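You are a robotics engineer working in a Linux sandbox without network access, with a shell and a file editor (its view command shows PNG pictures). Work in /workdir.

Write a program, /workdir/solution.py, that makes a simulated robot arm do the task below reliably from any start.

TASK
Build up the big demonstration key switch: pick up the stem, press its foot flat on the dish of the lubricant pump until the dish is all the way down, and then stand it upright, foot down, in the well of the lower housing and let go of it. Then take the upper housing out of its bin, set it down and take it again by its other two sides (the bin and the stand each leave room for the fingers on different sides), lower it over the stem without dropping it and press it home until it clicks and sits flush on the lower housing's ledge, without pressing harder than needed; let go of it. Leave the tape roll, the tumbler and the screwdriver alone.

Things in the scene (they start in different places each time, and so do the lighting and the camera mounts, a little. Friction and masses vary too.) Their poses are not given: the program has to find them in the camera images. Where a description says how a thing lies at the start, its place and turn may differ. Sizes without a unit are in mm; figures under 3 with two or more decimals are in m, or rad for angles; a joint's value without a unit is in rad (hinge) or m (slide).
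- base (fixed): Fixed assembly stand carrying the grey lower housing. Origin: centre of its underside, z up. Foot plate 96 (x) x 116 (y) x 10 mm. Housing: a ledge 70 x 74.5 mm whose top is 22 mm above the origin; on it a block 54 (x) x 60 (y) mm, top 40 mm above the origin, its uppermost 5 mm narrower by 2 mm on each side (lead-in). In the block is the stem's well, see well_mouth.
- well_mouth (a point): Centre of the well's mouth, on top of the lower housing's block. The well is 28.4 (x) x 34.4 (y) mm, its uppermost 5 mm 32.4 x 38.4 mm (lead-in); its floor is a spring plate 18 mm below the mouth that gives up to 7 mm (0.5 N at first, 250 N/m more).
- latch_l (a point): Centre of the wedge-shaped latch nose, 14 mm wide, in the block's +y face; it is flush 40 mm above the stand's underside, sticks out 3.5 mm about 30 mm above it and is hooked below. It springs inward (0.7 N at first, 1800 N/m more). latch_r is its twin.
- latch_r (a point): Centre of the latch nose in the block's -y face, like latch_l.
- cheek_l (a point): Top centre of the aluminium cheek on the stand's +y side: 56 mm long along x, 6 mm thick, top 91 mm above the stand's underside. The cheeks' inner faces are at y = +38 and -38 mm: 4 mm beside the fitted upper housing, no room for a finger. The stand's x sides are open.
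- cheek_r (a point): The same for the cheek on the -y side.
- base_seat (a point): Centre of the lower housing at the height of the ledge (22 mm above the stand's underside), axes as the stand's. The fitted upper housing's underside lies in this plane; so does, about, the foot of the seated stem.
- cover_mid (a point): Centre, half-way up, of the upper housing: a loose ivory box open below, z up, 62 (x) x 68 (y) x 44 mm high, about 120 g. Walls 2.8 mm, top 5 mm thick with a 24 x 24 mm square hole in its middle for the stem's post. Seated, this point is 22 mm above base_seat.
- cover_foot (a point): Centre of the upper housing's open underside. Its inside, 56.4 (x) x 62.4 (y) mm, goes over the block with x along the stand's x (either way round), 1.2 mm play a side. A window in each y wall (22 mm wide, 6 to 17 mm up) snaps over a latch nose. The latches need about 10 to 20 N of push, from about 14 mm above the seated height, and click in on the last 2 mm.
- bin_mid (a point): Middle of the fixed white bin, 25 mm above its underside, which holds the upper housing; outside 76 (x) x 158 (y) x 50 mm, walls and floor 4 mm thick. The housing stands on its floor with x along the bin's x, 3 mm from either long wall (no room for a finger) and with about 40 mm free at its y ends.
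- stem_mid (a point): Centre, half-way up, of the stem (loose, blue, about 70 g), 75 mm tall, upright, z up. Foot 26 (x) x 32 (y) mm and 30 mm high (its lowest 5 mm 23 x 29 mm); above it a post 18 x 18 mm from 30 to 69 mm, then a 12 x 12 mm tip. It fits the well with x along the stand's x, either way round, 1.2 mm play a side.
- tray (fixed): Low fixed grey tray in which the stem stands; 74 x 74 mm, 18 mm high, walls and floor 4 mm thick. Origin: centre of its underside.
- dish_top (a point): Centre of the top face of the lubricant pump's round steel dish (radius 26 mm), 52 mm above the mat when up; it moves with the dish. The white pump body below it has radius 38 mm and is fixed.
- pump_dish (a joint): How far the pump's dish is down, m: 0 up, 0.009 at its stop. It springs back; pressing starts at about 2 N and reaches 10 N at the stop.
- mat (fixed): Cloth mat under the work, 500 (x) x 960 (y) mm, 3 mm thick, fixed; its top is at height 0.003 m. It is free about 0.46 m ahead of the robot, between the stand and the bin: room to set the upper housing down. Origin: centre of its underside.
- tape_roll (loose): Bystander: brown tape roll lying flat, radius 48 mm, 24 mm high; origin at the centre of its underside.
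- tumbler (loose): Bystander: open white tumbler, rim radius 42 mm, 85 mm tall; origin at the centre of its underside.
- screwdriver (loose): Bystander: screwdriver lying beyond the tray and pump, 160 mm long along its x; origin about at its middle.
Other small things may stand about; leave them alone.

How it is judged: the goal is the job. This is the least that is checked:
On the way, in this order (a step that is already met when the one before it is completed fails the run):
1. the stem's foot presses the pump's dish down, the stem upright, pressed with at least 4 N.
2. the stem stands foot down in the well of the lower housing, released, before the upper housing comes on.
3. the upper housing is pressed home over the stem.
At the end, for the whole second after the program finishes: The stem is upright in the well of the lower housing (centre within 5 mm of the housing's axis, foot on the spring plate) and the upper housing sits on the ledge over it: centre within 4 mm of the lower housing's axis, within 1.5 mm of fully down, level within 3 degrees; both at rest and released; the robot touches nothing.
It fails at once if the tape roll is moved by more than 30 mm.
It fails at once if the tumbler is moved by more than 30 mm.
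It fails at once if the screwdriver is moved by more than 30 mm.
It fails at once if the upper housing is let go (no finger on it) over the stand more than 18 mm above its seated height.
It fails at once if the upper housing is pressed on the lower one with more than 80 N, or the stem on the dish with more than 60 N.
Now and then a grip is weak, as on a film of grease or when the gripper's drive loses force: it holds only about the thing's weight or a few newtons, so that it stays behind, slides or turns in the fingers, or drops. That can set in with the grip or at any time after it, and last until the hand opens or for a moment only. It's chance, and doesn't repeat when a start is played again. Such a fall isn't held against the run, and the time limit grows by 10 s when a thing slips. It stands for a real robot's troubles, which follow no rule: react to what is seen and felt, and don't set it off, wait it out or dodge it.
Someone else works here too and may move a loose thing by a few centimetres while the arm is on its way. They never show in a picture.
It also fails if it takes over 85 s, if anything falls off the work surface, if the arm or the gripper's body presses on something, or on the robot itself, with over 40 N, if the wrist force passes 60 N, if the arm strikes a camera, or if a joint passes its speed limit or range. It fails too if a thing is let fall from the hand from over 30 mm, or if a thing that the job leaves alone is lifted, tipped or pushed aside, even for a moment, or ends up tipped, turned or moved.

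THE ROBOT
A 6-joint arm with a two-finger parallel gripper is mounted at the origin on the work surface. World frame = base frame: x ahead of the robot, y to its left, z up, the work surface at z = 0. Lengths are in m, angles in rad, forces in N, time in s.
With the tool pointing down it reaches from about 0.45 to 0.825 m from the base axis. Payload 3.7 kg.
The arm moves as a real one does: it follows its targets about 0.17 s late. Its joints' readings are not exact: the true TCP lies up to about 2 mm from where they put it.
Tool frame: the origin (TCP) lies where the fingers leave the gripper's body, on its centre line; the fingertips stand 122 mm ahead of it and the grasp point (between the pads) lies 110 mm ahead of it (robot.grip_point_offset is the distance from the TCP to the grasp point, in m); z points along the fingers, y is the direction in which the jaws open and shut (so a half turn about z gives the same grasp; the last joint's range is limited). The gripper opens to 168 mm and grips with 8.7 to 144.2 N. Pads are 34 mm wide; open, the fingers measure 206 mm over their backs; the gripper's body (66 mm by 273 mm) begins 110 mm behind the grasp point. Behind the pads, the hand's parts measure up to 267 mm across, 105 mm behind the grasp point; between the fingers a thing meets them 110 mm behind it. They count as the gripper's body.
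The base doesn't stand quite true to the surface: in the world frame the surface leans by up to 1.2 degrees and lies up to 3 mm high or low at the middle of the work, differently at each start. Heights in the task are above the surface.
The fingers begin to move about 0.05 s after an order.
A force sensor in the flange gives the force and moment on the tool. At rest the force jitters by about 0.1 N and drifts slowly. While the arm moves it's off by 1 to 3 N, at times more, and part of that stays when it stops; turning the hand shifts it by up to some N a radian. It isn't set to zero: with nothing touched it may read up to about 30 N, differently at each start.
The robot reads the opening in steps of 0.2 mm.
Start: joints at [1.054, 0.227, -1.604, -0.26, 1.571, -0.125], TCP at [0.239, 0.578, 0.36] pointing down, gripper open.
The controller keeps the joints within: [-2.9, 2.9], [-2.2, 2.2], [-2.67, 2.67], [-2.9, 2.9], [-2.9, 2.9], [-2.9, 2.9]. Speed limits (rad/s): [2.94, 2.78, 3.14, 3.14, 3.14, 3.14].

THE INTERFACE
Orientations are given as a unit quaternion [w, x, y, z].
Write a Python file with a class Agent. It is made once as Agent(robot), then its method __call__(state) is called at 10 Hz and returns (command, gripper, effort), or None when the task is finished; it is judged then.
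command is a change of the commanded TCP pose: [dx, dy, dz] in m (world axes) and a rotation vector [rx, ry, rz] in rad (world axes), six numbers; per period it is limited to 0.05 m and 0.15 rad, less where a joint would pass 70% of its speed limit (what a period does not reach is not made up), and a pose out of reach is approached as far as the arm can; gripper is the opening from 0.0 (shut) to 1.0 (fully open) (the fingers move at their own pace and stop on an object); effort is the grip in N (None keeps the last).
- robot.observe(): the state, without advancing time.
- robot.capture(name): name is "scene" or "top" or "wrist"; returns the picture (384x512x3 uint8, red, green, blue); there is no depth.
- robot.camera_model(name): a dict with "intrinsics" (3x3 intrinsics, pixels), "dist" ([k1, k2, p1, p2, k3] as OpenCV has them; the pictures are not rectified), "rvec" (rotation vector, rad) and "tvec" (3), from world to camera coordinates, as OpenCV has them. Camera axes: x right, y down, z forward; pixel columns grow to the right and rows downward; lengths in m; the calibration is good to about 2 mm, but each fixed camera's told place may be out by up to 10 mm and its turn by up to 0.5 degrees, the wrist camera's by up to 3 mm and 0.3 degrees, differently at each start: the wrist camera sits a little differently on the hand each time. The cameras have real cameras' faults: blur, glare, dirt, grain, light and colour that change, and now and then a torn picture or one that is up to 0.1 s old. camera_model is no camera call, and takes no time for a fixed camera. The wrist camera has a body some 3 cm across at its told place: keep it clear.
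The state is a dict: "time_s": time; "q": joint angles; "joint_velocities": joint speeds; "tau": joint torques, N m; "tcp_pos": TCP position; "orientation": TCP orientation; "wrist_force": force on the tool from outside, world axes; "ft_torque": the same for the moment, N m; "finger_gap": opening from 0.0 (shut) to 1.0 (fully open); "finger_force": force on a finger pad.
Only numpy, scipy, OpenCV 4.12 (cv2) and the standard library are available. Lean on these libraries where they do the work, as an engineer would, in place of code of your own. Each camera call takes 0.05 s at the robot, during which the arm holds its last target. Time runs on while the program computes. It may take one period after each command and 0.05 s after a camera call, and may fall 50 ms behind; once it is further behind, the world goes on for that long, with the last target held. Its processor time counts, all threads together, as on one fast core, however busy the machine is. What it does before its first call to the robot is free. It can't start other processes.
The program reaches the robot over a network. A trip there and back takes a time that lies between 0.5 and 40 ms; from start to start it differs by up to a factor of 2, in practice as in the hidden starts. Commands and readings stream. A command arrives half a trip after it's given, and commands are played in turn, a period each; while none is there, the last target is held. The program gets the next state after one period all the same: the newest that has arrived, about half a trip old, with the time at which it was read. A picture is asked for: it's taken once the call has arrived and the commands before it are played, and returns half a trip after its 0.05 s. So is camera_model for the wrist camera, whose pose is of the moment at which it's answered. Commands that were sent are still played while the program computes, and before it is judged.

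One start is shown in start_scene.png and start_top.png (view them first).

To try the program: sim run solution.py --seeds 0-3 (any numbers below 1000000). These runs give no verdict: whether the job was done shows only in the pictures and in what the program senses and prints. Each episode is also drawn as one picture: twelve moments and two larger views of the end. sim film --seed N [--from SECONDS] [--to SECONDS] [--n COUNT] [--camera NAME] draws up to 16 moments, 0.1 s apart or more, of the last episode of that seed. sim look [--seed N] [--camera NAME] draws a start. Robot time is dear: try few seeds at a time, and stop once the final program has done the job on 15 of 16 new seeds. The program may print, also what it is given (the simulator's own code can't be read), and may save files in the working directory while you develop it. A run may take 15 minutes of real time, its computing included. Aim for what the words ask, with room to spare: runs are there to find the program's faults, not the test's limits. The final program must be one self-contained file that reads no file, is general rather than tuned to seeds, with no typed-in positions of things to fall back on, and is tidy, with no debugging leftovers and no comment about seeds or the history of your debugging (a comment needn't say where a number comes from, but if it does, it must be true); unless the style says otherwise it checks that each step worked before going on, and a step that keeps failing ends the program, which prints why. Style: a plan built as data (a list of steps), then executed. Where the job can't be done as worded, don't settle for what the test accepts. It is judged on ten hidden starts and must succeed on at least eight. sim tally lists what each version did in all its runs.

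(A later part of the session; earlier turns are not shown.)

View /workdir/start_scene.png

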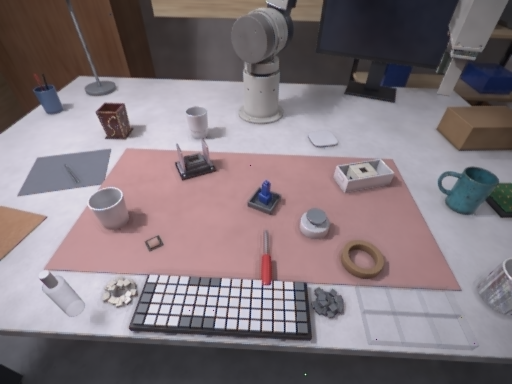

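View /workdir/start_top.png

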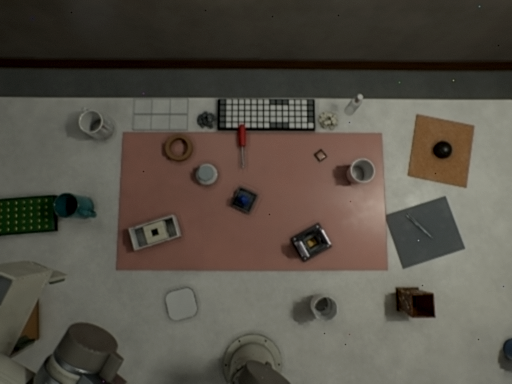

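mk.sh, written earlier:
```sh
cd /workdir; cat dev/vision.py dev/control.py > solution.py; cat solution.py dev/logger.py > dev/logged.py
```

```bash
cd /workdir && cat dev/control.py
```

```bash
cd /workdir && cat dev/vision.py; cat dev/logger.py dev/lg.py dev/mk.sh; sim tally
```

```text


# ---------------------------------------------------------------- the arm

PERIOD = 0.1
FINGERTIP = 122 * MM                    # ahead of the TCP
FINGER_THICKNESS = 19 * MM
FULL_GAP = 168 * MM
FORCE_SENSOR = 157 * MM                 # behind the TCP, from the moments that sideways pushes give
NEAREST_REACH = 0.42                    # of the TCP to the base axis, at looking height
DOWN = np.diag([1.0, -1.0, -1.0])       # tool frame of a hand pointing down, at yaw 0


class StepFailed(Exception):
    pass


def round_the_base(a, b, share):
    """The point part of the way from a to b, on a curve round the robot's base."""
    r, angle, z = sum(w * np.array([np.hypot(*p[:2]), bearing(p), p[2]])
                      for w, p in ((1 - share, a), (share, b)))
    return np.array([r * np.cos(angle), r * np.sin(angle), z])


class Arm:
    """Motion primitives. Each is a generator that yields one command per period."""

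    def __init__(self, robot, surface):
        self.robot, self.surface = robot, surface
        self.grasp_point = robot.grip_point_offset * UP
        self.state = robot.observe()
        self.tare()
        self.update(self.state)
        self.goal, self.stride = self.tool, np.zeros(3)
        self.opening, self.effort = FULL_GAP, 30.0
        self.held_width = None          # while it is set, every period checks the grip
        self.weak_periods = 0
        self.heed_weak_grip = True

    def tare(self):
        self.zero = self.state
        self.force = self.peak_force = self.peak_moment = np.zeros(3)

    def update(self, state):
        self.state = state
        self.tool = Pose(Rotation.from_quat(state["orientation"], scalar_first=True).as_matrix(),
                         np.array(state["tcp_pos"]))
        self.gap = state["finger_gap"] * FULL_GAP
        self.force = state["wrist_force"] - self.zero["wrist_force"]
        if self.force[2] > self.peak_force[2]:
            self.peak_force, self.peak_moment = self.force, state["ft_torque"] - self.zero["ft_torque"]

    def lag(self):
        """What the grasp point misses of its goal."""
        return self.goal.apply(self.grasp_point) - self.tool.apply(self.grasp_point)

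    def contact_offset(self, z):
        """Where, from the tool's axis, the strongest push since the tare acted, given its height."""
        lever = self.tool.pos[2] + FORCE_SENSOR - z
        (fx, fy, fz), (mx, my, _) = self.peak_force, self.peak_moment
        return np.array([-lever * fx - my, mx - lever * fy, 0]) / max(fz, 1.0)

    def look(self, camera="wrist", frames=3):
        """The median of several frames is free of a torn or late one."""
        image = np.median([self.robot.capture(camera) for _ in range(frames)], axis=0)
        model = self.robot.camera_model(camera)
        self.update(self.robot.observe())
        return View(image, model, self.tool, self.gap)

    def send(self, goal, trim=(0, 0, 0)):
        """One period. The trim makes up for the arm's following error and leaves the goal as it is."""
        self.stride = goal.pos - self.goal.pos
        command = np.r_[self.stride + trim, rotvec_of(goal.rot @ self.goal.rot.T)]
        self.goal = goal
        yield command, self.opening / FULL_GAP, self.effort
        if self.held_width is not None:
            weak = self.heed_weak_grip and self.state["finger_force"] < 0.85 * self.effort
            self.weak_periods = self.weak_periods + 1 if weak else 0
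            if abs(self.gap - self.held_width) > 3 * MM:
                raise StepFailed("the part has slipped from the fingers")
            if self.weak_periods >= 2:
                raise StepFailed("the grip has gone weak")

    def wait(self, periods):
        for _ in range(periods):
            yield from self.send(self.goal)

    def brake(self):
        """End an interrupted move without a jerk."""
        while np.linalg.norm(self.stride[:2]) > 8 * MM:
            yield from self.send(self.goal.shifted(self.stride * (0.5, 0.5, 0)))

    def move(self, target, speed=0.3):
        """Smooth move of the grasp point at a mean speed. The last joint turns within its range."""
        start = self.goal
        a, b = start.apply(self.grasp_point), target.apply(self.grasp_point)
        wrist_turn = wrap(target.yaw - bearing(b)) - wrap(start.yaw - bearing(a))
        spin = wrist_turn + bearing(b) - bearing(a)
        lean = rotvec_of(start.rot.T @ turn(-spin * UP) @ target.rot)
        length = 2 * np.linalg.norm(round_the_base(a, b, 0.5) - a)
        duration = max(length / speed, np.sqrt(length / 0.35), abs(wrist_turn) / 1.3,
                       np.hypot(spin / 0.95, np.linalg.norm(lean) / 0.55))
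        n = int(np.ceil(duration / PERIOD - 0.01))
        for i in range(1, n + 1):
            share = 3 * (i / n) ** 2 - 2 * (i / n) ** 3
            rot = turn(share * spin * UP) @ start.rot @ turn(share * lean)
            yield from self.send(Pose(rot, round_the_base(a, b, share) - rot @ self.grasp_point))

    def settle(self, exact=False):
        """Wait for the arm to stand still, and tare. If exact, take out what it misses of its goal."""
        yield from self.wait(3)
        for _ in range(8):
            if abs(self.state["joint_velocities"]).max() < 0.015:
                break
            yield from self.wait(1)
        turned = np.linalg.norm(rotvec_of(self.goal.rot @ self.tool.rot.T))
        if np.linalg.norm(self.lag()) > 7 * MM or turned > 0.03:
            self.goal = self.tool
            yield from self.back_off(8 * MM)
            raise StepFailed("the arm does not reach its goal")
        if exact:
            yield from self.send(self.goal, self.lag() * (1, 1, 0))
        self.tare()

    def advance(self, end, speed, limit, jump=np.inf):
        """Go along the surface's normal to the height of the pose `end`, giving way to sideways force.

        Returns True, having stopped, if the force against the move passes the limit or rises by
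        `jump` above its recent level. The arm is stiff: a hard contact brings up to 6 N per mm/s.
        """
        axis = self.surface.normal / self.surface.normal[2]
        history = [self.force[2]]
        while abs(left := end.pos[2] - self.goal.pos[2]) > 1e-6:
            push = self.force * (1, 1, 0)
            give = 0.02 * MM * (push - np.clip(push, -2, 2))
            error = self.lag()
            step = axis * np.clip(left, -speed * PERIOD, speed * PERIOD)
            yield from self.send(self.goal.shifted(step + give), 0.2 * (error - axis * error[2]))
            against = -np.sign(left) * self.force[2]
            recent = max(np.median(history[-5:]), 4.0)
            if against > min(limit, recent + jump) or np.linalg.norm(self.force) > 35:
                return True
            history.append(against)
        return False

    def back_off(self, height):
        """Go at once to a height above where the arm really is."""
        yield from self.send(self.goal.shifted(UP * (self.tool.pos[2] + height - self.goal.pos[2])))

    def set_fingers(self, opening, effort=None):
        """Move the fingers and wait until they stop."""
        self.held_width, self.weak_periods, self.heed_weak_grip = None, 0, True
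        self.opening, self.effort = opening, effort or self.effort
        yield from self.wait(1)
        yield from self.await_fingers()

    def await_fingers(self):
        for _ in range(30):
            before = self.gap
            yield from self.wait(1)
            if abs(self.gap - before) < 0.3 * MM or abs(self.gap - self.opening) < MM:
                break


# ---------------------------------------------------------------- the job

@dataclass(frozen=True)
class Grip:
    part: Model
    across: str         # the part's axis along which the jaws shut
    width: float
    tips: float         # height of the fingertips on the part
    margin: float       # room on either side when open
    effort: float
    doubt: float = 2 * MM   # of the width


STEM_GRIP = Grip(STEM, "x", 18 * MM, 37 * MM, 15 * MM, 45.0)
BIN_GRIP = Grip(COVER, "y", 68 * MM, 16 * MM, 12 * MM, 45.0)
STAND_GRIP = Grip(COVER, "x", 62 * MM, 16 * MM, 12 * MM, 50.0)
# Grips from above on a fallen stem, with the place along it: on its foot, on its post, end to end.
FALLEN_GRIPS = [(Grip(STEM, "x", 29 * MM, 20 * MM, 7 * MM, 45.0, 5 * MM), 13 * MM),
                (Grip(STEM, "x", 18 * MM, 5 * MM, 6 * MM, 45.0), 54 * MM),
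                (Grip(STEM, "z", 75 * MM, 5 * MM, 6 * MM, 45.0), 37.5 * MM)]
LEANING_GRIP = Grip(STEM, "x", 18 * MM, 3 * MM, 8 * MM, 45.0)
LEAN = np.radians(65)       # between the fingers and the stem's axis, in that grip

FLOOR = 4 * MM              # of tray and bin
DISH_UP, DISH_TRAVEL = 52 * MM, 9 * MM
SEAT, BLOCK_STEP, BLOCK_TOP = 22 * MM, 35 * MM, 40 * MM
LOOK_HEIGHT = 112 * MM      # of the fingertips, for pictures from above
SPARE_ROOM = (0.46, 0.0)    # about where the task says the mat is free; the picture decides
LIGHT_GRIP = 14.0           # N: a part that is set down slides in the fingers rather than being pressed
GOOD_FIT = 0.4


def require(condition, complaint):
    if not condition:
        raise StepFailed(complaint)


class Job:
    """What is known of the scene, and the steps that the plan is made of.

    Things are always measured with the hand turned as it will be when it works on them, so that
    the error of the wrist camera's mount cancels between the held part and the place it goes to.
    """

    def __init__(self, arm):
        self.arm, self.surface = arm, arm.surface
        self.at = {}                # model -> pose
        self.from_above = None      # the last view of a part from above
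        self.held = None            # the Grip in use
        self.in_hand = None         # pose of the held part in the tool frame
        self.taken_from = None
        self.jaw_bias = []          # (where the wrist camera has seen the middle of the jaws, weight)
        self.occluders = []
        self.lubricated = False

    # ---- where things are

    def x_turn(self):
        """The hand's yaw on a thing that it takes across x: the camera looks outward at the stand."""
        return np.copysign(np.pi / 2, self.at[STAND].pos[1])

    def hand_turn(self, grip):
        return self.x_turn() if grip.across == "x" else 0.0

    def handy(self, pose, hand_turn):
        """Of the two like poses half a turn apart, the one that suits the last joint."""
        best = bearing(pose.pos) - hand_turn / 3
        return pose if abs(wrap(pose.yaw - best)) <= np.pi / 2 else pose.nudged(rotvec=np.pi * UP)

    def within(self, model, pos, half_x, half_y):
        x, y, _ = self.at[model].inv().apply(pos)
        return abs(x) < half_x * MM and abs(y) < half_y * MM

    def over_stand(self, pos):
        return self.within(STAND, pos, 35, 37)

    def cover_in_bin(self):
        return self.within(BIN, self.at[COVER].pos, 38, 79)

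    def supports(self, part, pos):
        """Heights above the mat at which a part may stand at that place, the highest first."""
        if self.over_stand(pos):
            return [BLOCK_TOP, SEAT] if part is STEM else [STAND.height, 52 * MM, BLOCK_STEP, SEAT]
        if self.within(PUMP, pos, 24, 24):
            return [DISH_UP]
        return [FLOOR if self.within(TRAY, pos, 33, 33) or self.within(BIN, pos, 38, 79) else 0.0]

    def height_on_stand(self, pose):
        return self.at[STAND].inv().apply(pose.pos)[2]

    def on_stand(self, height, offset=(0, 0, 0)):
        """Pose of a part on the stand's axis, its foot at the given height."""
        return self.surface.levelled(self.at[STAND], BLOCK_STEP).nudged(height * UP).shifted(offset)

    def on_dish(self, height=0.0):
        return self.surface.pose(self.at[PUMP].pos, 0.0, DISH_UP + height)

    def free_place(self, near, radius):
        """The place on the mat, within easy reach and with room for the fingers, nearest to a point."""
        points = TABLE.points(0)
        room = self.room.copy()
        for model, pose in self.standing_things():
            room = np.minimum(room, apart(points, pose.pos) - model.radius)
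        reach = apart(points, np.zeros(3))
        cost = apart(points, near) + 10 * np.maximum(radius - room, 0)
        cost[(reach < 0.47) | (reach > 0.7)] = np.inf
        cell = np.unravel_index(cost.argmin(), cost.shape)
        require(room[cell] > 0.7 * radius, "there is no free place on the mat")
        return points[cell]

    def standing_things(self):
        return [(model, pose) for model, pose in self.at.items()
                if self.held is None or model is not self.held.part]

    # ---- moving about

    def hand_at(self, pose, hand_turn, tips):
        """Tool pose on the axis of a thing, with the fingertips at a height on it."""
        return pose @ Pose(turn(hand_turn * UP) @ DOWN, (tips + FINGERTIP) * UP)

    def hand_for(self, pose):
        """Tool pose that brings the held part to a pose."""
        return pose @ self.in_hand.inv()

    def held_pose(self):
        return self.arm.tool @ self.in_hand

    def travel(self, target):
        """Rise until hand and part clear all that is near the way, go across, and come down."""
        arm = self.arm
        if apart(arm.goal.pos, target.pos) < 8 * MM and abs(wrap(arm.goal.yaw - target.yaw)) < 0.15:
            yield from arm.move(target, 0.15)
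            return
        way = np.array([round_the_base(arm.goal.apply(arm.grasp_point), target.apply(arm.grasp_point), s)
                        for s in np.linspace(0, 1, 20)])
        tops = [pose.pos[2] + model.height for model, pose in self.standing_things()
                if apart(way, pose.pos).min() < model.radius + 65 * MM]
        clear = max(tops + [40 * MM]) + 12 * MM
        lowest = [FINGERTIP * UP]
        if self.held:
            lowest += list(self.in_hand.apply(corners(self.held.part.boxes)))
        for pose in (arm.goal, target):
            yield from arm.move(pose.shifted(UP * max(clear - pose.apply(lowest)[:, 2].min(), 0)))
        yield from arm.move(target, 0.15)

    def look_down_on(self, pos, yaw, back=1.0):
        """A view with the camera (back = 1) or the fingers (back = 0) straight above a place."""
        tallest = max(pose.pos[2] + model.height for model, pose in self.standing_things()
                      if model is STAND or apart(pose.pos, pos) < 0.2)
        hand = self.hand_at(upright(pos * (1, 1, 0), 0), yaw, max(LOOK_HEIGHT, tallest + 14 * MM))
        hand = hand.nudged(-back * self.camera_offset * (1, 1, 0))
        outward = hand.pos * (1, 1, 0)
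        yield from self.travel(hand.shifted(outward * max(NEAREST_REACH / np.linalg.norm(outward) - 1, 0)))
        yield from self.arm.settle()
        return self.look()

    def look(self, frames=3):
        """A wrist view that knows what the stand and the seated stem hide."""
        view = self.arm.look(frames=frames)
        view.occluders += self.occluders
        return view

    def match(self, model, view, pose, reach, yaws, cell=2 * MM):
< truncated lines 328-577 >
...vel(self.hand_for(self.on_stand(height)))
        self.arm.heed_weak_grip = False
        yield from self.check_grip(2.5 * MM)

    def insert(self, stages, deep_enough, toward_contact):
        """Lower the held part along the stand's axis; where it is blocked, shift it and try again.

        stages: (height to reach, speed, force limit, sudden rise of force that means a block).
        The wrist's moment tells on which side the part is caught.
        """
        arm = self.arm
        step = 1.2 * MM
        pattern = sorted((step * np.array([i, j, 0]) for i, j in product(range(-2, 3), repeat=2)),
                         key=np.linalg.norm)
        tried = [np.zeros(3)]
        while len(tried) <= 8:
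            for height, *guard in stages:
                end = self.hand_for(self.on_stand(height))
                if end.pos[2] < arm.goal.pos[2] and (yield from arm.advance(end, *guard)):
                    break
            else:
                return
            height = self.height_on_stand(self.held_pose())
            if height < deep_enough:
                yield from arm.back_off(0.5 * MM)
                return
            yield from arm.back_off(3 * MM)
            yield from arm.wait(2)
            side = arm.contact_offset(self.held_pose().pos[2])
            sign = 1 if toward_contact and height < STAND.height - 10 * MM else -1
            offset = tried[-1] + sign * step * side / np.linalg.norm(side)
            tried.append(next(o for o in [offset] + pattern if apart(tried, o).min() > step / 2))
            yield from arm.move(self.hand_for(self.on_stand(height + 3 * MM, tried[-1])))
            yield from arm.settle(exact=True)
        raise StepFailed(f"the {self.held.part.name} does not go in")

    # ---- steps: the stem

    def stem_lies(self):
        return self.at[STEM].tilt > 0.5

    def stem_in_well(self):
        x, y, z = self.at[STAND].inv().apply(self.at[STEM].pos)
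        return self.held is None and np.hypot(x, y) < 5 * MM and z < SEAT + 5 * MM and self.at[STEM].tilt < 0.12

    def take_stem(self):
        yield from self.take(STEM_GRIP)
        yield from self.lift(DISH_UP + 14 * MM)

    def leaning_hand(self, point, heading, lean):
        """Tool pose with the grasp point at a point, leaning toward a heading."""
        rot = turn(heading * UP) @ turn((0, lean, 0)) @ DOWN
        return Pose(rot, point - rot @ self.arm.grasp_point)

    def finger_room(self, grip, point, heading, ahead=0.0):
        """Least distance from the open fingers' footprint, made longer ahead, to other things."""
        points = obstacles_near_stem(self.from_above, point)
        if grip.tips > TRAY.height:
            points = points[apart(points, self.at[TRAY].pos) > TRAY.radius + 8 * MM]
        x, y, _ = upright(point, heading).inv().apply(points).T
        middle = grip.width / 2 + grip.margin + 7 * MM
        distance = np.maximum(abs(x - ahead / 2) - 17 * MM - ahead / 2, abs(abs(y) - middle) - 7 * MM)
        return distance.min(initial=np.inf)

    def fallen_stem_is_awkward(self):
        """Whether the hand cannot lean over the fallen stem where it lies."""
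        if not self.stem_lies():
            return False
        pose = self.at[STEM]
        point, heading = pose.apply(58 * MM * UP), bearing(pose.rot[:, 2])
        outward = np.cos(heading - bearing(point))
        return (outward < -0.65 or not 0.42 < apart(point, (0, 0)) + 0.13 * outward < 0.86
                or self.finger_room(LEANING_GRIP, point, heading, 25 * MM) < 4 * MM)

    def take_fallen_stem(self, grip, hand, tight=False):
        arm = self.arm
        arm.opening = grip.width + 2 * grip.margin
        hand = hand.nudged((0, -self.jaw_middle(), 0))
        yield from self.travel(hand.shifted(50 * MM * UP))
        yield from arm.settle()
        if (yield from arm.advance(hand.shifted(5 * MM * UP), 0.012 if tight else 0.06, 6)):
            yield from arm.back_off(8 * MM)
            raise StepFailed("a finger has met something beside the fallen stem")
        if (yield from arm.advance(hand, 0.007, 5)):
            yield from arm.back_off(1.5 * MM)
        yield from arm.wait(2)
        self.in_hand, self.taken_from = arm.goal.inv() @ self.at[STEM], self.at[STEM]
        yield from self.close_on(grip)
        yield from self.lift(40 * MM)

    def free_fallen_stem(self):
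        """Take a fallen stem from above, as there is room, and lay it in the open, tip not inward."""
        pose = self.at[STEM]
        heading, floor = bearing(pose.rot[:, 2]), self.surface.pose(pose.pos, 0).pos[2]
        options = [(grip, pose.apply(along * UP), heading + np.pi / 2 * (grip.across == "z"))
                   for grip, along in FALLEN_GRIPS]
        grip, point, yaw = max(options, key=lambda option: min(self.finger_room(*option), 5 * MM))
        room = self.finger_room(grip, point, yaw)
        require(room > -1.5 * MM, "there is no room to take the fallen stem")
        off_outward = wrap(heading - bearing(point))
        spin = np.clip(off_outward, -np.pi / 2, np.pi / 2) - off_outward
        yaw = bearing(point) + wrap(yaw + spin / 2 - bearing(point), np.pi) - spin / 2
        hand = self.hand_at(upright(np.r_[point[:2], floor], yaw), 0.0, grip.tips)
        yield from self.take_fallen_stem(grip, hand, tight=room < 4 * MM)
        place = self.free_place(self.at[PUMP].pos, 80 * MM)
        laid = Pose(turn((spin + bearing(place) - bearing(point)) * UP) @ pose.rot, place)
        laid = laid.nudged(-45 * MM * UP)
        laid.pos[2] += self.surface.pose(place, 0).pos[2] - laid.apply(corners(STEM.boxes))[:, 2].min()
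        yield from self.set_down(laid)

    def stand_stem_up(self):
        """Take a fallen stem with the hand leaning over its tip, lean the other way, set it on the dish.

        The dish is high enough for the leaning hand to clear the other things. Leaning across the
        arm's plane, to its left, keeps the wrist well within reach.
        """
        arm, pose = self.arm, self.at[STEM]
        axis, point = pose.rot[:, 2], pose.apply(58 * MM * UP)
        lean = np.pi / 2 - LEAN - np.arcsin(axis[2])
        pad_corner = 12 * MM * np.cos(lean) + 17 * MM * abs(np.sin(lean))   # below the grasp point
        point[2] = max(point[2], self.surface.pose(point, 0).pos[2] + pad_corner + LEANING_GRIP.tips)
        yield from self.take_fallen_stem(LEANING_GRIP, self.leaning_hand(point, bearing(axis), lean))

        heading = bearing(self.at[PUMP].pos) - np.radians(73)
        standing = Pose((self.leaning_hand(point, heading, -LEAN) @ self.in_hand).rot, self.on_dish().pos)
        above = self.hand_for(standing).apply(arm.grasp_point) + 20 * MM * UP
        yield from self.travel(self.leaning_hand(above, heading, 0))
        yield from arm.move(self.leaning_hand(above, heading, -LEAN))
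        yield from self.set_down(standing, 8 * MM)
        self.at[STEM] = self.surface.pose(standing.pos, standing.yaw, DISH_UP)
        yield from arm.move(arm.goal.nudged(-45 * MM * UP))
        yield from arm.move(arm.goal.shifted(25 * MM * UP))

    def press_dish(self):
        """Feel the dish give on its spring, and press on until its stop is felt."""
        arm = self.arm
        yield from self.travel(self.hand_for(self.on_dish(12 * MM)))
        yield from self.check_grip(3 * MM)
        yield from arm.move(self.hand_for(self.on_dish(4 * MM)))
        lowest = self.hand_for(self.on_dish(-DISH_TRAVEL - 7 * MM))
        touched = yield from arm.advance(lowest, 0.012, 4.5)
        first = arm.tool.pos[2]
        yield from arm.back_off(-2 * MM)
        stopped = touched and (yield from arm.advance(lowest, 0.004, 13.5))
        yield from arm.back_off(0)
        yield from arm.wait(2)
        pressed = first - arm.tool.pos[2]
        yield from arm.move(self.hand_for(self.on_dish(12 * MM)), 0.1)
        require(stopped and 1.5 * MM < pressed < DISH_TRAVEL + 2 * MM,
                "the dish has not been felt to go down to its stop")
        self.lubricated = True

    def seat_stem(self):
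        arm = self.arm
        yield from self.bring_over_stand(STAND.height + 14 * MM)
        yield from arm.move(self.hand_for(self.on_stand(BLOCK_TOP + 6 * MM)), 0.1)
        yield from arm.settle(exact=True)
        stages = [(BLOCK_STEP - MM, 0.008, 5), (SEAT + 4 * MM, 0.005, 5), (SEAT - MM, 0.008, 6)]
        yield from self.insert(stages, SEAT + 2 * MM, toward_contact=False)
        yield from arm.wait(1)
        yield from self.let_go()

    def check_stem(self):
        yield from self.arm.move(self.hand_at(self.on_stand(SEAT), self.x_turn(), STEM.height + 14 * MM), 0.12)
        yield from self.arm.settle()
        guesses = [self.on_stand(height) for height in (SEAT, SEAT + 10 * MM, BLOCK_TOP)]
        self.at[STEM], quality = best_fit(STEM, guesses, [self.look()], (0.7, 0.7, 4, 0.5, 0.5, 3))
        require(quality > GOOD_FIT and self.stem_in_well(), "the stem does not stand in the well")
        self.occluders.append((self.on_stand(SEAT), [box(22, 22, 44, 76)]))

    # ---- steps: the upper housing

    def take_cover_from_bin(self):
        yield from self.take(BIN_GRIP)
        yield from self.lift(BIN.height + 10 * MM)

    def set_cover_down(self):
        place = self.surface.pose(self.free_place(SPARE_ROOM, 72 * MM), 0.0)
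        yield from self.travel(self.hand_for(place).shifted(35 * MM * UP))
        yield from self.check_grip(4 * MM)
        require((yield from self.set_down(place)), "the upper housing has not been felt to touch the mat")

    def take_cover_for_stand(self):
        require(not self.cover_in_bin(), "the upper housing is still in the bin")
        yield from self.take(STAND_GRIP)

    def lower_cover(self):
        arm = self.arm
        height = self.height_on_stand(self.held_pose())
        if not self.over_stand(self.held_pose().pos) or height > BLOCK_TOP + 5 * MM:
            yield from self.lift(40 * MM)
            yield from self.bring_over_stand(SEAT + STEM.height + 12 * MM)
            yield from arm.move(self.hand_for(self.on_stand(STAND.height + 6 * MM)))
        elif height > BLOCK_STEP - 4 * MM:
            raised = self.hand_for(self.on_stand(height + 4 * MM))
            if (yield from arm.advance(raised, 0.004, 10)):     # the latches hold it already
                return
            yield from arm.move(raised)
            yield from arm.settle(exact=True)
        stages = [(STAND.height - 5 * MM, 0.012, 6), (60 * MM, 0.05, 8), (49 * MM, 0.02, 6),
                  (BLOCK_TOP - MM, 0.008, 6), (SEAT + 4 * MM, 0.006, 26, 6.5)]
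        yield from self.insert(stages, SEAT + 7 * MM, toward_contact=True)

    def press_home(self):
        """Press on past the click until the ledge adds a few newtons to the latches' friction."""
        arm = self.arm
        arm.heed_weak_grip = True
        limit = np.clip(arm.force[2] + 5, 13, 28)
        stopped = yield from arm.advance(self.hand_for(self.on_stand(SEAT - 6 * MM)), 0.002, limit, jump=5)
        height = self.height_on_stand(self.held_pose())
        yield from arm.back_off(0)
        require(stopped and height < SEAT + 4 * MM, "the upper housing has not been felt to reach the ledge")
        yield from self.let_go()

    def check_switch(self):
        yield from self.arm.move(self.hand_at(self.on_stand(SEAT), self.x_turn(), STEM.height + 14 * MM), 0.12)
        yield from self.arm.settle()
        self.at[COVER], quality = fit(COVER, self.on_stand(SEAT), [self.look()], (0.7, 0.7, 4, 0.4, 0.4, 2))
        require(quality > GOOD_FIT and self.height_on_stand(self.at[COVER]) < SEAT + 5 * MM,
                "the upper housing does not sit on the ledge")


# ---------------------------------------------------------------- the plan

@dataclass(frozen=True)
class Step:
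    name: str
    action: Callable                        # of the Job; a generator of commands
    retry_from: str = None                  # where to go on after a failure; the step itself if None
    needed: Callable = lambda job: True
    then: str = None                        # where to go on after success; the next step if None


def stem_unseated(job):
    return not (job.lubricated and job.stem_in_well())


PLAN = [
    Step("survey the table", Job.survey),
    Step("measure the stand", Job.measure_stand),
    Step("measure the pump", Job.measure_pump),
    Step("find the stem", lambda job: job.find(STEM_GRIP)),
    Step("lay the fallen stem in the open", Job.free_fallen_stem, "find the stem",
         Job.fallen_stem_is_awkward, "find the stem"),
    Step("stand the fallen stem up", Job.stand_stem_up, "find the stem", Job.stem_lies, "find the stem"),
    Step("take the stem", Job.take_stem, "find the stem", stem_unseated),
    Step("press the dish", Job.press_dish, "find the stem", lambda job: not job.lubricated),
    Step("stand the stem in the well", Job.seat_stem, "find the stem", stem_unseated),
    Step("check the stem", Job.check_stem, "find the stem"),
    Step("find the upper housing in the bin", lambda job: job.find(BIN_GRIP), None, Job.cover_in_bin),
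    Step("take it out of the bin", Job.take_cover_from_bin, "find the upper housing in the bin",
         Job.cover_in_bin),
    Step("set it down", Job.set_cover_down, "find the upper housing in the bin",
         lambda job: job.held is BIN_GRIP),
    Step("find it again", lambda job: job.find(STAND_GRIP)),
    Step("take it by its other sides", Job.take_cover_for_stand, "find the upper housing in the bin"),
    Step("lower it over the stem", Job.lower_cover, "find the upper housing in the bin"),
    Step("press it home", Job.press_home, "find it again"),
    Step("check the switch", Job.check_switch, "find it again"),
]
MAX_FAILURES = 4        # of any one step


def execute(plan, job):
    names = [step.name for step in plan]
    failures = dict.fromkeys(names, 0)
    index = 0
    while index < len(plan):
        step = plan[index]
        try:
            index += 1
            if step.needed(job):
                yield from step.action(job)
                index = names.index(step.then) if step.then else index
        except StepFailed as failure:
            print(f"{job.arm.state['time_s']:.1f} s, {step.name}: {failure}")
            failures[step.name] += 1
            try:
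                yield from job.make_safe()
            except StepFailed as trouble:
                print(f"Giving up: the part cannot be put down, as {trouble}")
                return
            if failures[step.name] >= MAX_FAILURES:
                print(f"Giving up: '{step.name}' has failed {MAX_FAILURES} times")
                return
            index = names.index(step.retry_from or step.name)
    print(f"{job.arm.state['time_s']:.1f} s: the switch is assembled")


class Agent:
    def __init__(self, robot):
        self.arm = Arm(robot, Surface())
        self.commands = execute(PLAN, Job(self.arm))

    def __call__(self, state):
        self.arm.update(state)
        return next(self.commands, None)
```

```text
"""Assembles the demonstration key switch.

The fixed cameras find the things roughly, the wrist camera measures them by fitting their known
edges, and every contact is made under force watch. PLAN, at the end, lists the steps.
"""
from dataclasses import dataclass, field, replace
from itertools import product
from typing import Callable

import cv2
import numpy as np
from scipy import ndimage
from scipy.spatial.transform import Rotation

cv2.setNumThreads(1)
MM = 1e-3
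UP = np.array([0.0, 0.0, 1.0])
MAT_TOP = 3 * MM


# ---------------------------------------------------------------- geometry

@dataclass
class Pose:
    rot: np.ndarray
    pos: np.ndarray

    def __matmul__(self, other):
        return Pose(self.rot @ other.rot, self.apply(other.pos))

    def apply(self, points):
        return np.asarray(points) @ self.rot.T + self.pos

    def inv(self):
        return Pose(self.rot.T, -self.pos @ self.rot)

    def shifted(self, offset):
        """The pose moved along the world's axes."""
        return Pose(self.rot, self.pos + offset)

    def nudged(self, offset=(0, 0, 0), rotvec=(0, 0, 0)):
        """The pose moved along, and turned about, its own axes."""
        return self @ Pose(turn(rotvec), np.asarray(offset, float))

    @property
    def yaw(self):
        return bearing(self.rot[:, 0])

    @property
    def tilt(self):
        return np.arccos(np.clip(self.rot[2, 2], -1, 1))


def turn(rotvec):
    return cv2.Rodrigues(np.asarray(rotvec, float))[0]


def rotvec_of(rot):
    return Rotation.from_matrix(rot).as_rotvec()


def upright(pos, yaw):
    return Pose(turn(yaw * UP), np.asarray(pos, float))


def bearing(pos):
    return np.arctan2(pos[1], pos[0])


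def apart(a, b):
    """Distance as seen from above."""
    return np.linalg.norm(np.asarray(a)[..., :2] - np.asarray(b)[..., :2], axis=-1)


def wrap(angle, period=2 * np.pi):
    return (angle + period / 2) % period - period / 2


def box(sx, sy, z0, z1, x=0.0, y=0.0):
    """Lowest and highest corner of a box given in mm."""
    return np.array([[x - sx / 2, y - sy / 2, z0], [x + sx / 2, y + sy / 2, z1]]) * MM


def corners(boxes):
    return np.array([c for b in boxes for c in product(*b.T)])


def blocked(eye, points, boxes, reach):
    """Which rays from the eye meet a box within `reach` times the distance to their point."""
    boxes = np.asarray(boxes)
    t = (boxes[None] - eye) / (points - eye + 1e-12)[:, None, None]
    enter, leave = t.min(2).max(2), t.max(2).min(2)
    return ((enter < leave) & (enter < reach) & (leave > 0)).any(1)


# ---------------------------------------------------------------- models of the things

@dataclass
class Edges:
    """Points along model edges, across which a picture channel changes."""
    points: np.ndarray
    tangents: np.ndarray
    channel: str
    outline: bool = False   # True: seen only where they bound the thing; else a closed loop
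    sign: int = 1           # the channel rises (1), falls (-1) or just changes (0) going inward


def sample(segments, spacing=2.5 * MM):
    points, tangents = [], []
    for a, b in segments:
        length = np.linalg.norm(b - a)
        n = max(int(length / spacing), 1)
        points += [a + (b - a) * (i + 1) / (n + 1) for i in range(n)]
        tangents += [(b - a) / length] * n
    return np.array(points), np.array(tangents)


def rectangle(sx, sy, z, channel, sign, y=0.0):
    """Edges of a level rectangle given in mm."""
    vertices = MM * np.array([(i * sx / 2, y + j * sy / 2, z)
                              for i, j in ((1, 1), (-1, 1), (-1, -1), (1, -1))])
    return Edges(*sample(zip(vertices, np.roll(vertices, -1, 0))), channel, sign=sign)


def outline(boxes, channel, sign=1):
    segments = [(a, b) for one in boxes for a, b in product(corners([one]), repeat=2)
                if np.count_nonzero(b - a) == 1 and (b - a).sum() > 0]
    return Edges(*sample(segments), channel, outline=True, sign=sign)


@dataclass(eq=False)
class Model:
    """A thing in its own frame: origin at the centre of its underside, z up."""
    name: str
    height: float
    radius: float
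    level: float        # height at which the plan view below is seen best
    plan_view: dict     # channel -> layers of (x size or diameter, y size or None, value), mm
    boxes: list = field(default_factory=list)
    edges: list = field(default_factory=list)


STEM_BOXES = [box(23, 29, 0, 5), box(26, 32, 5, 30), box(18, 18, 30, 69), box(12, 12, 69, 75)]
STEM = Model("stem", 75 * MM, 21 * MM, 30 * MM, {"blue": [(26, 32, 1)]},
             STEM_BOXES, [outline(STEM_BOXES, "blue")])
COVER = Model("upper housing", 44 * MM, 46 * MM, 44 * MM,
              {"light": [(24, 24, -1)], "ivory": [(62, 68, 1), (24, 24, 0)]},
              [box(62, 68, 0, 44)],
              [rectangle(24, 24, 44, "light", -1), rectangle(62, 68, 44, "colour", 0)])
# Off the mat the hole may look bright, and the lower edges show.
HELD_COVER = replace(COVER, edges=[rectangle(24, 24, 44, "colour", 0), COVER.edges[1],
                                   rectangle(62, 68, 0, "colour", 0)])
UPTURNED_COVER = replace(COVER, boxes=[], edges=[rectangle(24, 24, 5, "colour", 0), COVER.edges[1],
                                                 rectangle(56.4, 62.4, 44, "light", -1)])
STAND_BOXES = [box(96, 116, 0, 10), box(56, 6, 10, 91, y=41), box(56, 6, 10, 91, y=-41),
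               box(54, 13, 22, 35, y=23.7), box(54, 13, 22, 35, y=-23.7),
               box(13, 60, 22, 35, x=20.7), box(13, 60, 22, 35, x=-20.7)]
# What of the stand hides a part on it, with room for blur: the cheeks and the well's y walls.
STAND_SCREENS = [box(59, 9, 10, 92, y=41), box(59, 9, 10, 92, y=-41),
                 box(50, 9, 22, 41, y=23.5), box(50, 9, 22, 41, y=-23.5)]
STAND = Model("stand", 91 * MM, 75 * MM, 15 * MM,
              {"light": [(96, 116, -1)], "grey": [(96, 116, 1), (28, 34, -0.5)]},
              STAND_BOXES,
              [outline(STAND_BOXES[:1], "red", -1), rectangle(28.4, 34.4, 22, "yellow", 1),
               rectangle(56, 6, 91, "colour", 0, y=41), rectangle(56, 6, 91, "colour", 0, y=-41)])
BIN = Model("bin", 50 * MM, 88 * MM, 40 * MM,
            {"light": [(76, 158, 0.6), (68, 150, 0), (62, 68, 1), (24, 24, -2)],
             "grey": [(78, 160, 1)]})
TRAY = Model("tray", 18 * MM, 53 * MM, 20 * MM,
             {"light": [(74, 74, -1)], "grey": [(74, 74, 1), (32, None, 2)],
              "blue": [(34, None, 1)]})
PUMP = Model("pump", 52 * MM, 38 * MM, 30 * MM, {"grey": [(76, None, 1)]})
TUMBLER = Model("tumbler", 85 * MM, 42 * MM, 60 * MM, {"grey": [(92, None, 1)]})


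# ---------------------------------------------------------------- pictures

class View:
    """A picture together with its camera, and what may hide things in it."""

    def __init__(self, image, camera, tool=None, gap=0.0):
        self.to_camera = Pose(turn(camera["rvec"]), np.ravel(camera["tvec"]))
        self.eye = self.to_camera.inv().pos
        self.intrinsics, self.dist = camera["intrinsics"], np.ravel(camera["dist"])
        self.tool = tool
        side = gap / MM / 2 + 10
        hand = [box(37, 20, 0, 123, y=side), box(37, 20, 0, 123, y=-side), box(72, 280, -90, 8)]
        self.occluders = [(tool, hand)] if tool else []     # (pose, boxes)
        image = image.astype(np.float32)
        smooth = cv2.medianBlur(image, 3)
        image = np.where(abs(image - smooth) > 12 + 0.25 * smooth, smooth, image)  # dead pixels
        self.image = cv2.GaussianBlur(image, (0, 0), 0.7)

    def project(self, points):
        p = self.to_camera.apply(points)
        xy = p[..., :2] / np.maximum(p[..., 2:], MM)
        r2 = (xy ** 2).sum(-1, keepdims=True)
        xy = xy * (1 + self.dist[0] * r2 + self.dist[1] * r2 ** 2)
        return xy * np.diag(self.intrinsics)[:2] + self.intrinsics[:2, 2]

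    def rays(self, pixels):
        """A point on the ray through each pixel."""
        xy = cv2.undistortPoints(np.reshape(pixels, (-1, 1, 2)).astype(float),
                                 self.intrinsics, self.dist)[:, 0]
        return self.to_camera.inv().apply(np.c_[xy, np.ones(len(xy))])

    def at_height(self, pixel, z):
        ray = self.rays(pixel)[0] - self.eye
        return self.eye + ray * (z - self.eye[2]) / ray[2]

    def colours(self, pixels):
        return cv2.remap(self.image, pixels.astype(np.float32), None, cv2.INTER_LINEAR,
                         borderMode=cv2.BORDER_REPLICATE)

    def sees(self, points):
        pixels = self.project(points)
        seen = ((pixels > 4) & (pixels < np.array(self.image.shape[1::-1]) - 4)).all(1)
        for pose, boxes in self.occluders:
            seen &= ~blocked(pose.inv().apply(self.eye), pose.inv().apply(points), boxes, 1.01)
        return seen


CHANNELS = {"light": (1 / 3, 1 / 3, 1 / 3), "red": (1, 0, 0), "grey": (-1, 1, 0),
            "blue": (0, -1, 1), "yellow": (0.3, 0.7, -1), "ivory": (-0.3, 1, -0.7),
            "colour": np.eye(3)}


def ratio_channel(rgb, name):
    """A channel of the picture's logarithm: the strength of the light only shifts it."""
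    return np.log(rgb + 6) @ np.float32(CHANNELS[name])


@dataclass
class Grid:
    """Level grid of world points; rows run along x, columns along y."""
    centre: np.ndarray
    half: tuple
    cell: float

    def points(self, z):
        axes = [c + self.cell * np.arange(-round(h / self.cell), round(h / self.cell) + 1)
                for c, h in zip(self.centre, self.half)]
        x, y = np.meshgrid(*axes, indexing="ij")
        return np.stack([x, y, np.full_like(x, z)], -1)

    def colours(self, view, z):
        return view.colours(view.project(self.points(z)))


def plan_view_scores(model, view, grid, floor, yaws):
    """Correlation of the model's plan view with the picture: best score and yaw per grid cell."""
    rgb = grid.colours(view, floor + model.level)
    scores = np.zeros((len(yaws), *rgb.shape[:2]), np.float32)
    for name, layers in model.plan_view.items():
        sx, sy, _ = layers[0]
        pad = round((0.55 * np.hypot(sx, sy or 0) + 7) * MM / grid.cell)
        v, u = np.mgrid[-pad:pad + 1, -pad:pad + 1] * grid.cell / MM
        picture = cv2.copyMakeBorder(ratio_channel(rgb, name), *[pad] * 4, cv2.BORDER_REPLICATE)
        for score, yaw in zip(scores, yaws):
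            x, y = v * np.cos(yaw) + u * np.sin(yaw), u * np.cos(yaw) - v * np.sin(yaw)
            template = np.zeros_like(x)
            for sx, sy, value in layers:
                outside = (np.hypot(x, y) - sx / 2 if sy is None
                           else np.maximum(abs(x) - sx / 2, abs(y) - sy / 2))
                template += (value - template) * np.clip(0.5 - outside * MM / grid.cell / 1.5, 0, 1)
            score += cv2.matchTemplate(picture, template.astype(np.float32), cv2.TM_CCOEFF_NORMED)
    return scores.max(0) / len(model.plan_view), np.asarray(yaws)[scores.argmax(0)]


def best_place(grid, floor, scores, yaws):
    cell = np.unravel_index(scores.argmax(), scores.shape)
    return upright(grid.points(floor)[cell], yaws[cell]), scores[cell]


# ---------------------------------------------------------------- edge fit

def measure_edges(model, edges, pose, view, search):
    """Model points in view, their outward normals in the picture, and where the edge is seen."""
    eye = pose.inv().apply(view.eye)
    world = pose.apply(edges.points)
    keep = view.sees(world)
    if model.boxes:
        keep &= ~blocked(eye, edges.points, model.boxes, 0.995)
    points, tangents = edges.points[keep], edges.tangents[keep]
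    across = np.cross(tangents, eye - points)
    across /= np.linalg.norm(across, axis=1, keepdims=True) + 1e-12
    if edges.outline:
        hits = [blocked(eye, points + d * MM * across, model.boxes, np.inf) for d in (0.3, -0.3, 2, -2)]
        keep = (hits[0] != hits[1]) & (hits[0] == hits[2]) & (hits[1] == hits[3])
        across = np.where(hits[0][:, None], -across, across)
        points, tangents, across = points[keep], tangents[keep], across[keep]
    if len(points) == 0:
        return np.zeros((0, 3)), np.zeros((0, 2)), np.zeros((0, 2)), np.zeros(0)
    pixels, ahead, beside = (view.project(pose.apply(points + MM * d)) for d in (0, tangents, across))
    along = (ahead - pixels) / (np.linalg.norm(ahead - pixels, axis=1, keepdims=True) + 1e-9)
    normals = along[:, ::-1] * (1, -1)
    normals *= np.sign(((beside - pixels) * normals).sum(1))[:, None]

    offsets = np.arange(-search - 1.5, search + 1.6, 0.5)
    line = pixels[:, None] + offsets[:, None] * normals[:, None]
    rgb = sum(view.colours(line + k * along[:, None]) for k in (-1, 0, 1)) / 3
    profile = rgb / (rgb.mean((1, 2), keepdims=True) + 4) @ CHANNELS[edges.channel]
    step = profile[:, :-4] - profile[:, 4:]
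    step = edges.sign * step if edges.sign else np.sqrt((step ** 2).mean(2))
    offsets = offsets[2:-2]
    inner = step[:, 1:-1]
    peaks = np.where((inner >= step[:, :-2]) & (inner > step[:, 2:]), inner, 0)
    best = (peaks * np.exp(-0.5 * (offsets[1:-1] / search) ** 2)).argmax(1)
    rows = np.arange(len(best))
    before, top, after = (step[rows, best + k] for k in range(3))
    found = offsets[best + 1] + 0.25 * (before - after) / np.minimum(before - 2 * top + after, -1e-6)
    weight = np.clip((peaks[rows, best] - 0.03) / 0.12, 0, 1)
    return points, normals, pixels + np.where(weight > 0, found, 0)[:, None] * normals, weight


def fit(model, prior, views, sigma):
    """Fit the model's edges to the views.

    sigma: how far the pose may be from `prior`, along (mm) and about (degrees) its own axes.
    Blur makes bright areas look larger, so each set of edges may also grow or shrink a little.
    Returns the pose and the share of the expected edges that were found where it puts them.
    """
    scale = np.r_[np.array(sigma[:3]) * MM, np.radians(sigma[3:]), [0.5] * len(model.edges)]
    x = np.zeros(len(scale))

    def pose_of(x):
        return prior.nudged(*np.split(x[:6] * scale[:6], 2))

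    def residuals(x, seen):
        pose = pose_of(x)
        return np.concatenate([((view.project(pose.apply(points)) - pixels) * normals).sum(1)
                               + x[6 + k] * scale[6 + k]
                               for k, view, points, normals, pixels, _ in seen])

    for search in (5, 3, 2, 2):     # pixels
        seen = [(k, view, *measure_edges(model, edges, pose_of(x), view, search))
                for view in views for k, edges in enumerate(model.edges)]
        strength = np.concatenate([s[-1] for s in seen])
        if len(strength) < 12:
            return pose_of(x), 0.0
        r0, x0 = residuals(x, seen), x
        jacobian = np.array([(residuals(x + 0.01 * e, seen) - r0) / 0.01 for e in np.eye(len(x))]).T
        for spread in np.geomspace(search, 0.3 * search, 5):
            r = r0 + jacobian @ (x - x0)
            weighted = jacobian.T * strength / (1 + (r / spread) ** 2) ** 2
            x = x - np.linalg.solve(weighted @ jacobian + np.eye(len(x)), weighted @ r + x)
    return pose_of(x), np.mean((abs(residuals(x, seen)) < 0.8) * np.minimum(2 * strength, 1))


def best_fit(model, guesses, views, sigma):
    """The best of the fits from several guesses. The first is kept unless another is clearly better."""
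    results = [fit(model, guess, views, sigma) for guess in guesses]
    best = max(results, key=lambda result: result[1])
    return best if best[1] > results[0][1] + 0.04 else results[0]


def blue_patch(view, near, z):
    """World points, at height z, of the bluest patch within 25 cm of a place; None if there is none."""
    grid = Grid(near[:2], (0.25, 0.25), 2 * MM)
    points = grid.points(z)
    blue = ratio_channel(grid.colours(view, z), "blue")
    blue = np.where(view.sees(points.reshape(-1, 3)).reshape(blue.shape), blue - np.median(blue), 0)
    smooth = cv2.GaussianBlur(blue, (0, 0), 2.5)
    peak = np.unravel_index(smooth.argmax(), smooth.shape)
    if smooth[peak] < 0.15:
        return None
    labels, _ = ndimage.label(cv2.GaussianBlur(blue, (0, 0), 0.8) > 0.5 * smooth[peak])
    return points[labels == labels[peak]]


def obstacles_near_stem(view, pos):
    """World points round a place where the picture shows neither the mat nor the stem."""
    grid = Grid(pos[:2], (0.12, 0.12), MM)
    rgb = grid.colours(view, pos[2])
    grey, blue = (ratio_channel(rgb, name) for name in ("grey", "blue"))
    mat = np.percentile(grey, 30)
    stem = ndimage.binary_dilation(blue - np.median(blue) > 0.4 * (blue.max() - np.median(blue)), iterations=4)
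    other = ndimage.binary_opening((abs(grey - mat) > 0.4 * abs(mat)) & ~stem, iterations=1)
    points = grid.points(pos[2])[other]
    return points[view.sees(points)]


# ---------------------------------------------------------------- survey by the fixed cameras

TABLE = Grid(np.array([0.6, 0.0]), (0.34, 0.6), 4 * MM)     # all that the arm can reach


def mat_mask(view):
    """The cells of TABLE that lie on the mat, which is the largest red area."""
    redness = -ratio_channel(TABLE.colours(view, MAT_TOP), "grey")
    low, high = np.percentile(redness, (15, 70))
    red = ndimage.binary_opening(redness > 0.6 * low + 0.4 * high, iterations=3)
    labels, _ = ndimage.label(red)
    largest = labels == np.bincount(labels[red]).argmax()
    hull = cv2.convexHull(cv2.findNonZero(largest.astype(np.uint8)))
    return cv2.fillConvexPoly(np.zeros(red.shape, np.uint8), hull, 1) > 0


def survey_things(top, scene):
    """Rough poses of the fixed things, and their scores; both cameras vote."""
    on_mat = mat_mask(top) | mat_mask(scene)
    found = {}
    for model, period in ((STAND, 180), (BIN, 180), (TRAY, 90), (PUMP, 1), (TUMBLER, 1)):
        yaws = np.radians(np.arange(0, period, 7.5) - period // 2)
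        scores, yaw = plan_view_scores(model, top, TABLE, MAT_TOP, yaws)
        second, _ = plan_view_scores(model, scene, TABLE, MAT_TOP, yaws[::2])
        scores = (2 * scores + ndimage.maximum_filter(second, 7)) / 3
        found[model] = pose, _ = best_place(TABLE, MAT_TOP, np.where(on_mat, scores, -1), yaw)
        on_mat &= apart(TABLE.points(0), pose.pos) > model.radius + 15 * MM
    return found


def clutter_distance(top):
    """For each cell of TABLE, the distance to the nearest thing that shows against the mat."""
    rgb = TABLE.colours(top, MAT_TOP)
    clutter = ~mat_mask(top)
    for name, least in (("light", 0.15), ("grey", 0.03)):
        picture = cv2.GaussianBlur(ratio_channel(rgb, name), (0, 0), 0.8)
        contrast = abs(picture - ndimage.median_filter(picture, (1, 15)))
        clutter |= contrast > max(least, 7 * np.median(contrast))
    return ndimage.distance_transform_edt(~ndimage.binary_opening(clutter, np.ones((2, 2)))) * TABLE.cell


class Surface:
    """The mat's top: a plane through the heights measured so far, level until they say otherwise."""

    def __init__(self):
        self.rows = [np.r_[1, 0, 0, MAT_TOP] / (3 * MM), np.r_[0, 1, 0, 0] / 0.01,
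                     np.r_[0, 0, 1, 0] / 0.01]

    @staticmethod
    def terms(pos):
        return np.r_[1, pos[:2] - TABLE.centre]

    def add_height(self, pos):
        self.rows.append(np.r_[self.terms(pos), pos[2]] / (1.3 * MM))

    def add_normal(self, normal):
        self.rows += [np.r_[0, 1, 0, -normal[0]] / 0.008, np.r_[0, 0, 1, -normal[1]] / 0.008]

    def pose(self, pos, yaw, lift=0.0):
        """Pose of a thing that stands at pos, `lift` above the mat."""
        rows = np.array(self.rows)
        plane = np.linalg.lstsq(rows[:, :3], rows[:, 3], rcond=None)[0]
        return Pose(turn([plane[2], -plane[1], 0]) @ turn(yaw * UP),
                    np.r_[pos[:2], self.terms(pos) @ plane + lift])

    @property
    def normal(self):
        return self.pose(TABLE.centre, 0.0).rot[:, 2]

    def levelled(self, pose, height):
        """The pose set square on the surface, turned about the point at that height on its axis."""
        return Pose(self.pose(pose.pos, pose.yaw).rot, pose.apply(height * UP)).nudged(-height * UP)


import pickle as _pk, time as _tm
_Base=Agent;_look=Arm.look;_fit=fit
_name='/workdir/data/run_%d.pkl'%(_tm.time_ns()//1000%10**11);_F=open(_name,'wb');print('LOG',_name);_n=[0]
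def _w(*a): _pk.dump(a,_F);_F.flush()
def _l(self,camera='wrist',frames=3):
    v=_look(self,camera,frames);v.n=_n[0];_n[0]+=1
    _w('views',dict(t=self.state['time_s'],cam=camera,im=np.round(v.image*64).astype('u2'),R=v.to_camera.rot,T=v.to_camera.pos,K=v.intrinsics,d=v.dist,tool=(self.tool.rot,self.tool.pos),gap=self.gap));return v
Arm.look=_l
def fit(model,prior,views,sigma,*a,**k):
    p,q=_fit(model,prior,views,sigma,*a,**k)
    _w('fits',(model.name,(prior.rot,prior.pos.copy()),[v.n for v in views],sigma,(p.rot,p.pos.copy()),q));return p,q
class Agent(_Base):
    def __call__(s,st):
        out=super().__call__(st)
        _w('ticks',(st,s.arm.goal.pos.copy(),s.arm.zero['wrist_force'],out))
        return out
def _wrap(step):
    def act(job):
        _w('steps',(job.arm.state['time_s'],step.name));_T.append('%s %.1f'%(step.name[:9],job.arm.state['time_s']))
        yield from step.action(job)
        if step.name=='check the switch': print(' | '.join(_T));print('bias',np.round(np.array(job.jaw_bias)[:,0]*1e3,1),'final z %.1f'%(job.height_on_stand(job.at[COVER])*1e3))
    return replace(step,action=act)
_T=[];PLAN[:]=[_wrap(s) for s in PLAN]
_co=Arm.contact_offset
def _c(self,z):
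    o=_co(self,z);print('  blocked t=%.1f'%self.state['time_s'],np.round(o*1e3),np.round(self.peak_force));return o
Arm.contact_offset=_c
_lg=Job.let_go
def _g(self):
    if self.over_stand(self.held_pose().pos): print('  released at %.1f'%(self.height_on_stand(self.held_pose())*1e3),np.round((self.at[STAND].inv()@self.held_pose()).pos[:2]*1e3,1))
    yield from _lg(self)
Job.let_go=_g
_fd=Job.find
def _f(self,grip):
    b=self.at[grip.part];yield from _fd(self,grip);d=apart(b.pos,self.at[grip.part].pos)
    if d>.012: print('  %s found %.0f mm off at %.1f'%(grip.part.name,d*1e3,self.arm.state['time_s']), np.round(self.at[BIN].inv().apply(self.at[COVER].pos)*1e3) if grip is BIN_GRIP else '')
Job.find=_f
import sys;sys.path.insert(0,'/workdir/dev');sys.path.insert(0,'/workdir')
import os,pickle,numpy as np,cv2
if os.path.exists('/workdir/solution.py'): import solution as V
else: import vision as V
from show import *
np.set_printoptions(precision=2,suppress=True,linewidth=170)
MODELS={m.name:m for m in vars(V).values() if isinstance(m,V.Model) and m not in (V.HELD_COVER,V.UPTURNED_COVER)}
def load(n):
    import glob
    f=open(glob.glob('/workdir/data/run_*%s.pkl'%n)[0],'rb');L=dict(ticks=[],views=[],fits=[],steps=[])
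    while True:
        try: r=pickle.load(f)
        except EOFError: break
        if isinstance(r,dict): L=r;break
        L[r[0]].append(r[1])
    vs=[]
    for d in L['views']:
        v=V.View(np.zeros((8,8,3)),dict(rvec=cv2.Rodrigues(d['R'])[0].ravel(),tvec=d['T'],intrinsics=d['K'],dist=d['d']),V.Pose(*d['tool']),d['gap']);v.image=d['im'].astype('f4')/64;v.t=d['t'];v.cam=d['cam'];v.gap=d['gap'];vs.append(v)
    L['views']=vs;return L
def ticks(L,a,b):
    for st,g,z,o in L['ticks']:
        if a<=st['time_s']<=b: print('%.2f'%st['time_s'],g*1e3,(st['tcp_pos']-g)*1e3,st['wrist_force']-z,st['ft_torque']*100,'gap %.1f ff %.1f'%(st['finger_gap']*168,st['finger_force']))
def fits(L,a=0,b=999,name='m.png',lo=0):
    ims={}
    for m,pr,ns,sig,p,q in L['fits']:
        for n in ns:
            v=L['views'][n]
            if a<=v.t<=b and m in MODELS:
                im=overlay(V,MODELS[m],V.Pose(*p),v,S=3);cv2.putText(im,'%d t%.1f q%.2f'%(n,v.t,q),(3,14),0,.5,(255,255,255));ims[n,m]=max(ims.get((n,m),(-1,0)),(q,im),key=lambda x:x[0])
    sheet([v[1] for v in ims.values()],6,name)
def peaks(L,th=14):
    S=L['steps'];out={}
    for st,g,z,o in L['ticks']:
        n=[s for s in S if s[0]<=st['time_s']+1e-6][-1];f=np.linalg.norm(st['wrist_force']-z)
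        if f>max(th,out.get(n,(0,))[0]): out[n]=(round(f),round(st['time_s'],1))
    print({k[1]:v for k,v in out.items()})
def fl(L,a=0,b=999):
    for m,pr,ns,sig,p,q in L['fits']:
        d=V.Pose(*pr).inv()@V.Pose(*p);t=L['views'][ns[-1]].t
        if a<=t<=b: print(m[:5],ns,'%.1f'%t,sig,d.pos*1e3,p[1]*1e3,'yaw %.1f q %.2f'%(np.degrees(V.Pose(*p).yaw),q))
cd /workdir; cat dev/vision.py dev/control.py > solution.py; cat solution.py dev/logger.py > dev/logged.py
inj(){ (cat dev/logged.py; echo "WHEN='$2';DELAY=$3"; cat dev/inject.py) > dev/$1.py; }
inj drop_stem 'press the dish' 0.45
inj drop_cover 'set it down' 0.5
inj drop_cover2 'lower it over' 1.6
versions 1-2: 25 runs
version 3, dev/probe2.py: 4 runs, on seeds 1-4; peak wrist force 4 N, highest fall 0 mm, largest shift of a thing to be left alone 0 mm
version 4, dev/e1.py: 2 runs, on seeds 1-2; peak wrist force 73 N, highest fall 0 mm, largest shift of a thing to be left alone 0 mm
version 5, dev/e1.py: 1 runs, on seeds 3; peak wrist force 43 N, highest fall 0 mm, largest shift of a thing to be left alone 0 mm
version 6, dev/logged.py: 3 runs, on seeds 4-6; peak wrist force 0 N, highest fall 0 mm, largest shift of a thing to be left alone 0 mm
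version 7, dev/logged.py: 3 runs, on seeds 4-6; peak wrist force 60 N, highest fall 0 mm, largest shift of a thing to be left alone 0 mm
version 8, dev/logged.py: 4 runs, on seeds 5-8; peak wrist force 40 N, highest fall 1 mm, largest shift of a thing to be left alone 0 mm
version 9, dev/drop_stem.py: 2 runs, on seeds 9-10; peak wrist force 51 N, highest fall 46 mm, largest shift of a thing to be left alone 0 mm
version 10, dev/drop_stem.py: 2 runs, on seeds 9-10; peak wrist force 17 N, highest fall 43 mm, largest shift of a thing to be left alone 0 mm
version 11, dev/drop_cover.py: 1 runs, on seeds 11; peak wrist force 70 N, highest fall 7 mm, largest shift of a thing to be left alone 0 mm
version 12, dev/drop_cover2.py: 1 runs, on seeds 12; peak wrist force 22 N, highest fall 72 mm, largest shift of a thing to be left alone 0 mm
version 13, dev/logged.py: 8 runs, on seeds 20-27; peak wrist force 22 N, highest fall 1 mm, largest shift of a thing to be left alone 0 mm
version 14, dev/logged.py: 8 runs, on seeds 30-37; peak wrist force 61 N, highest fall 0 mm, largest shift of a thing to be left alone 0 mm
The program as it stands hasn't run.
```

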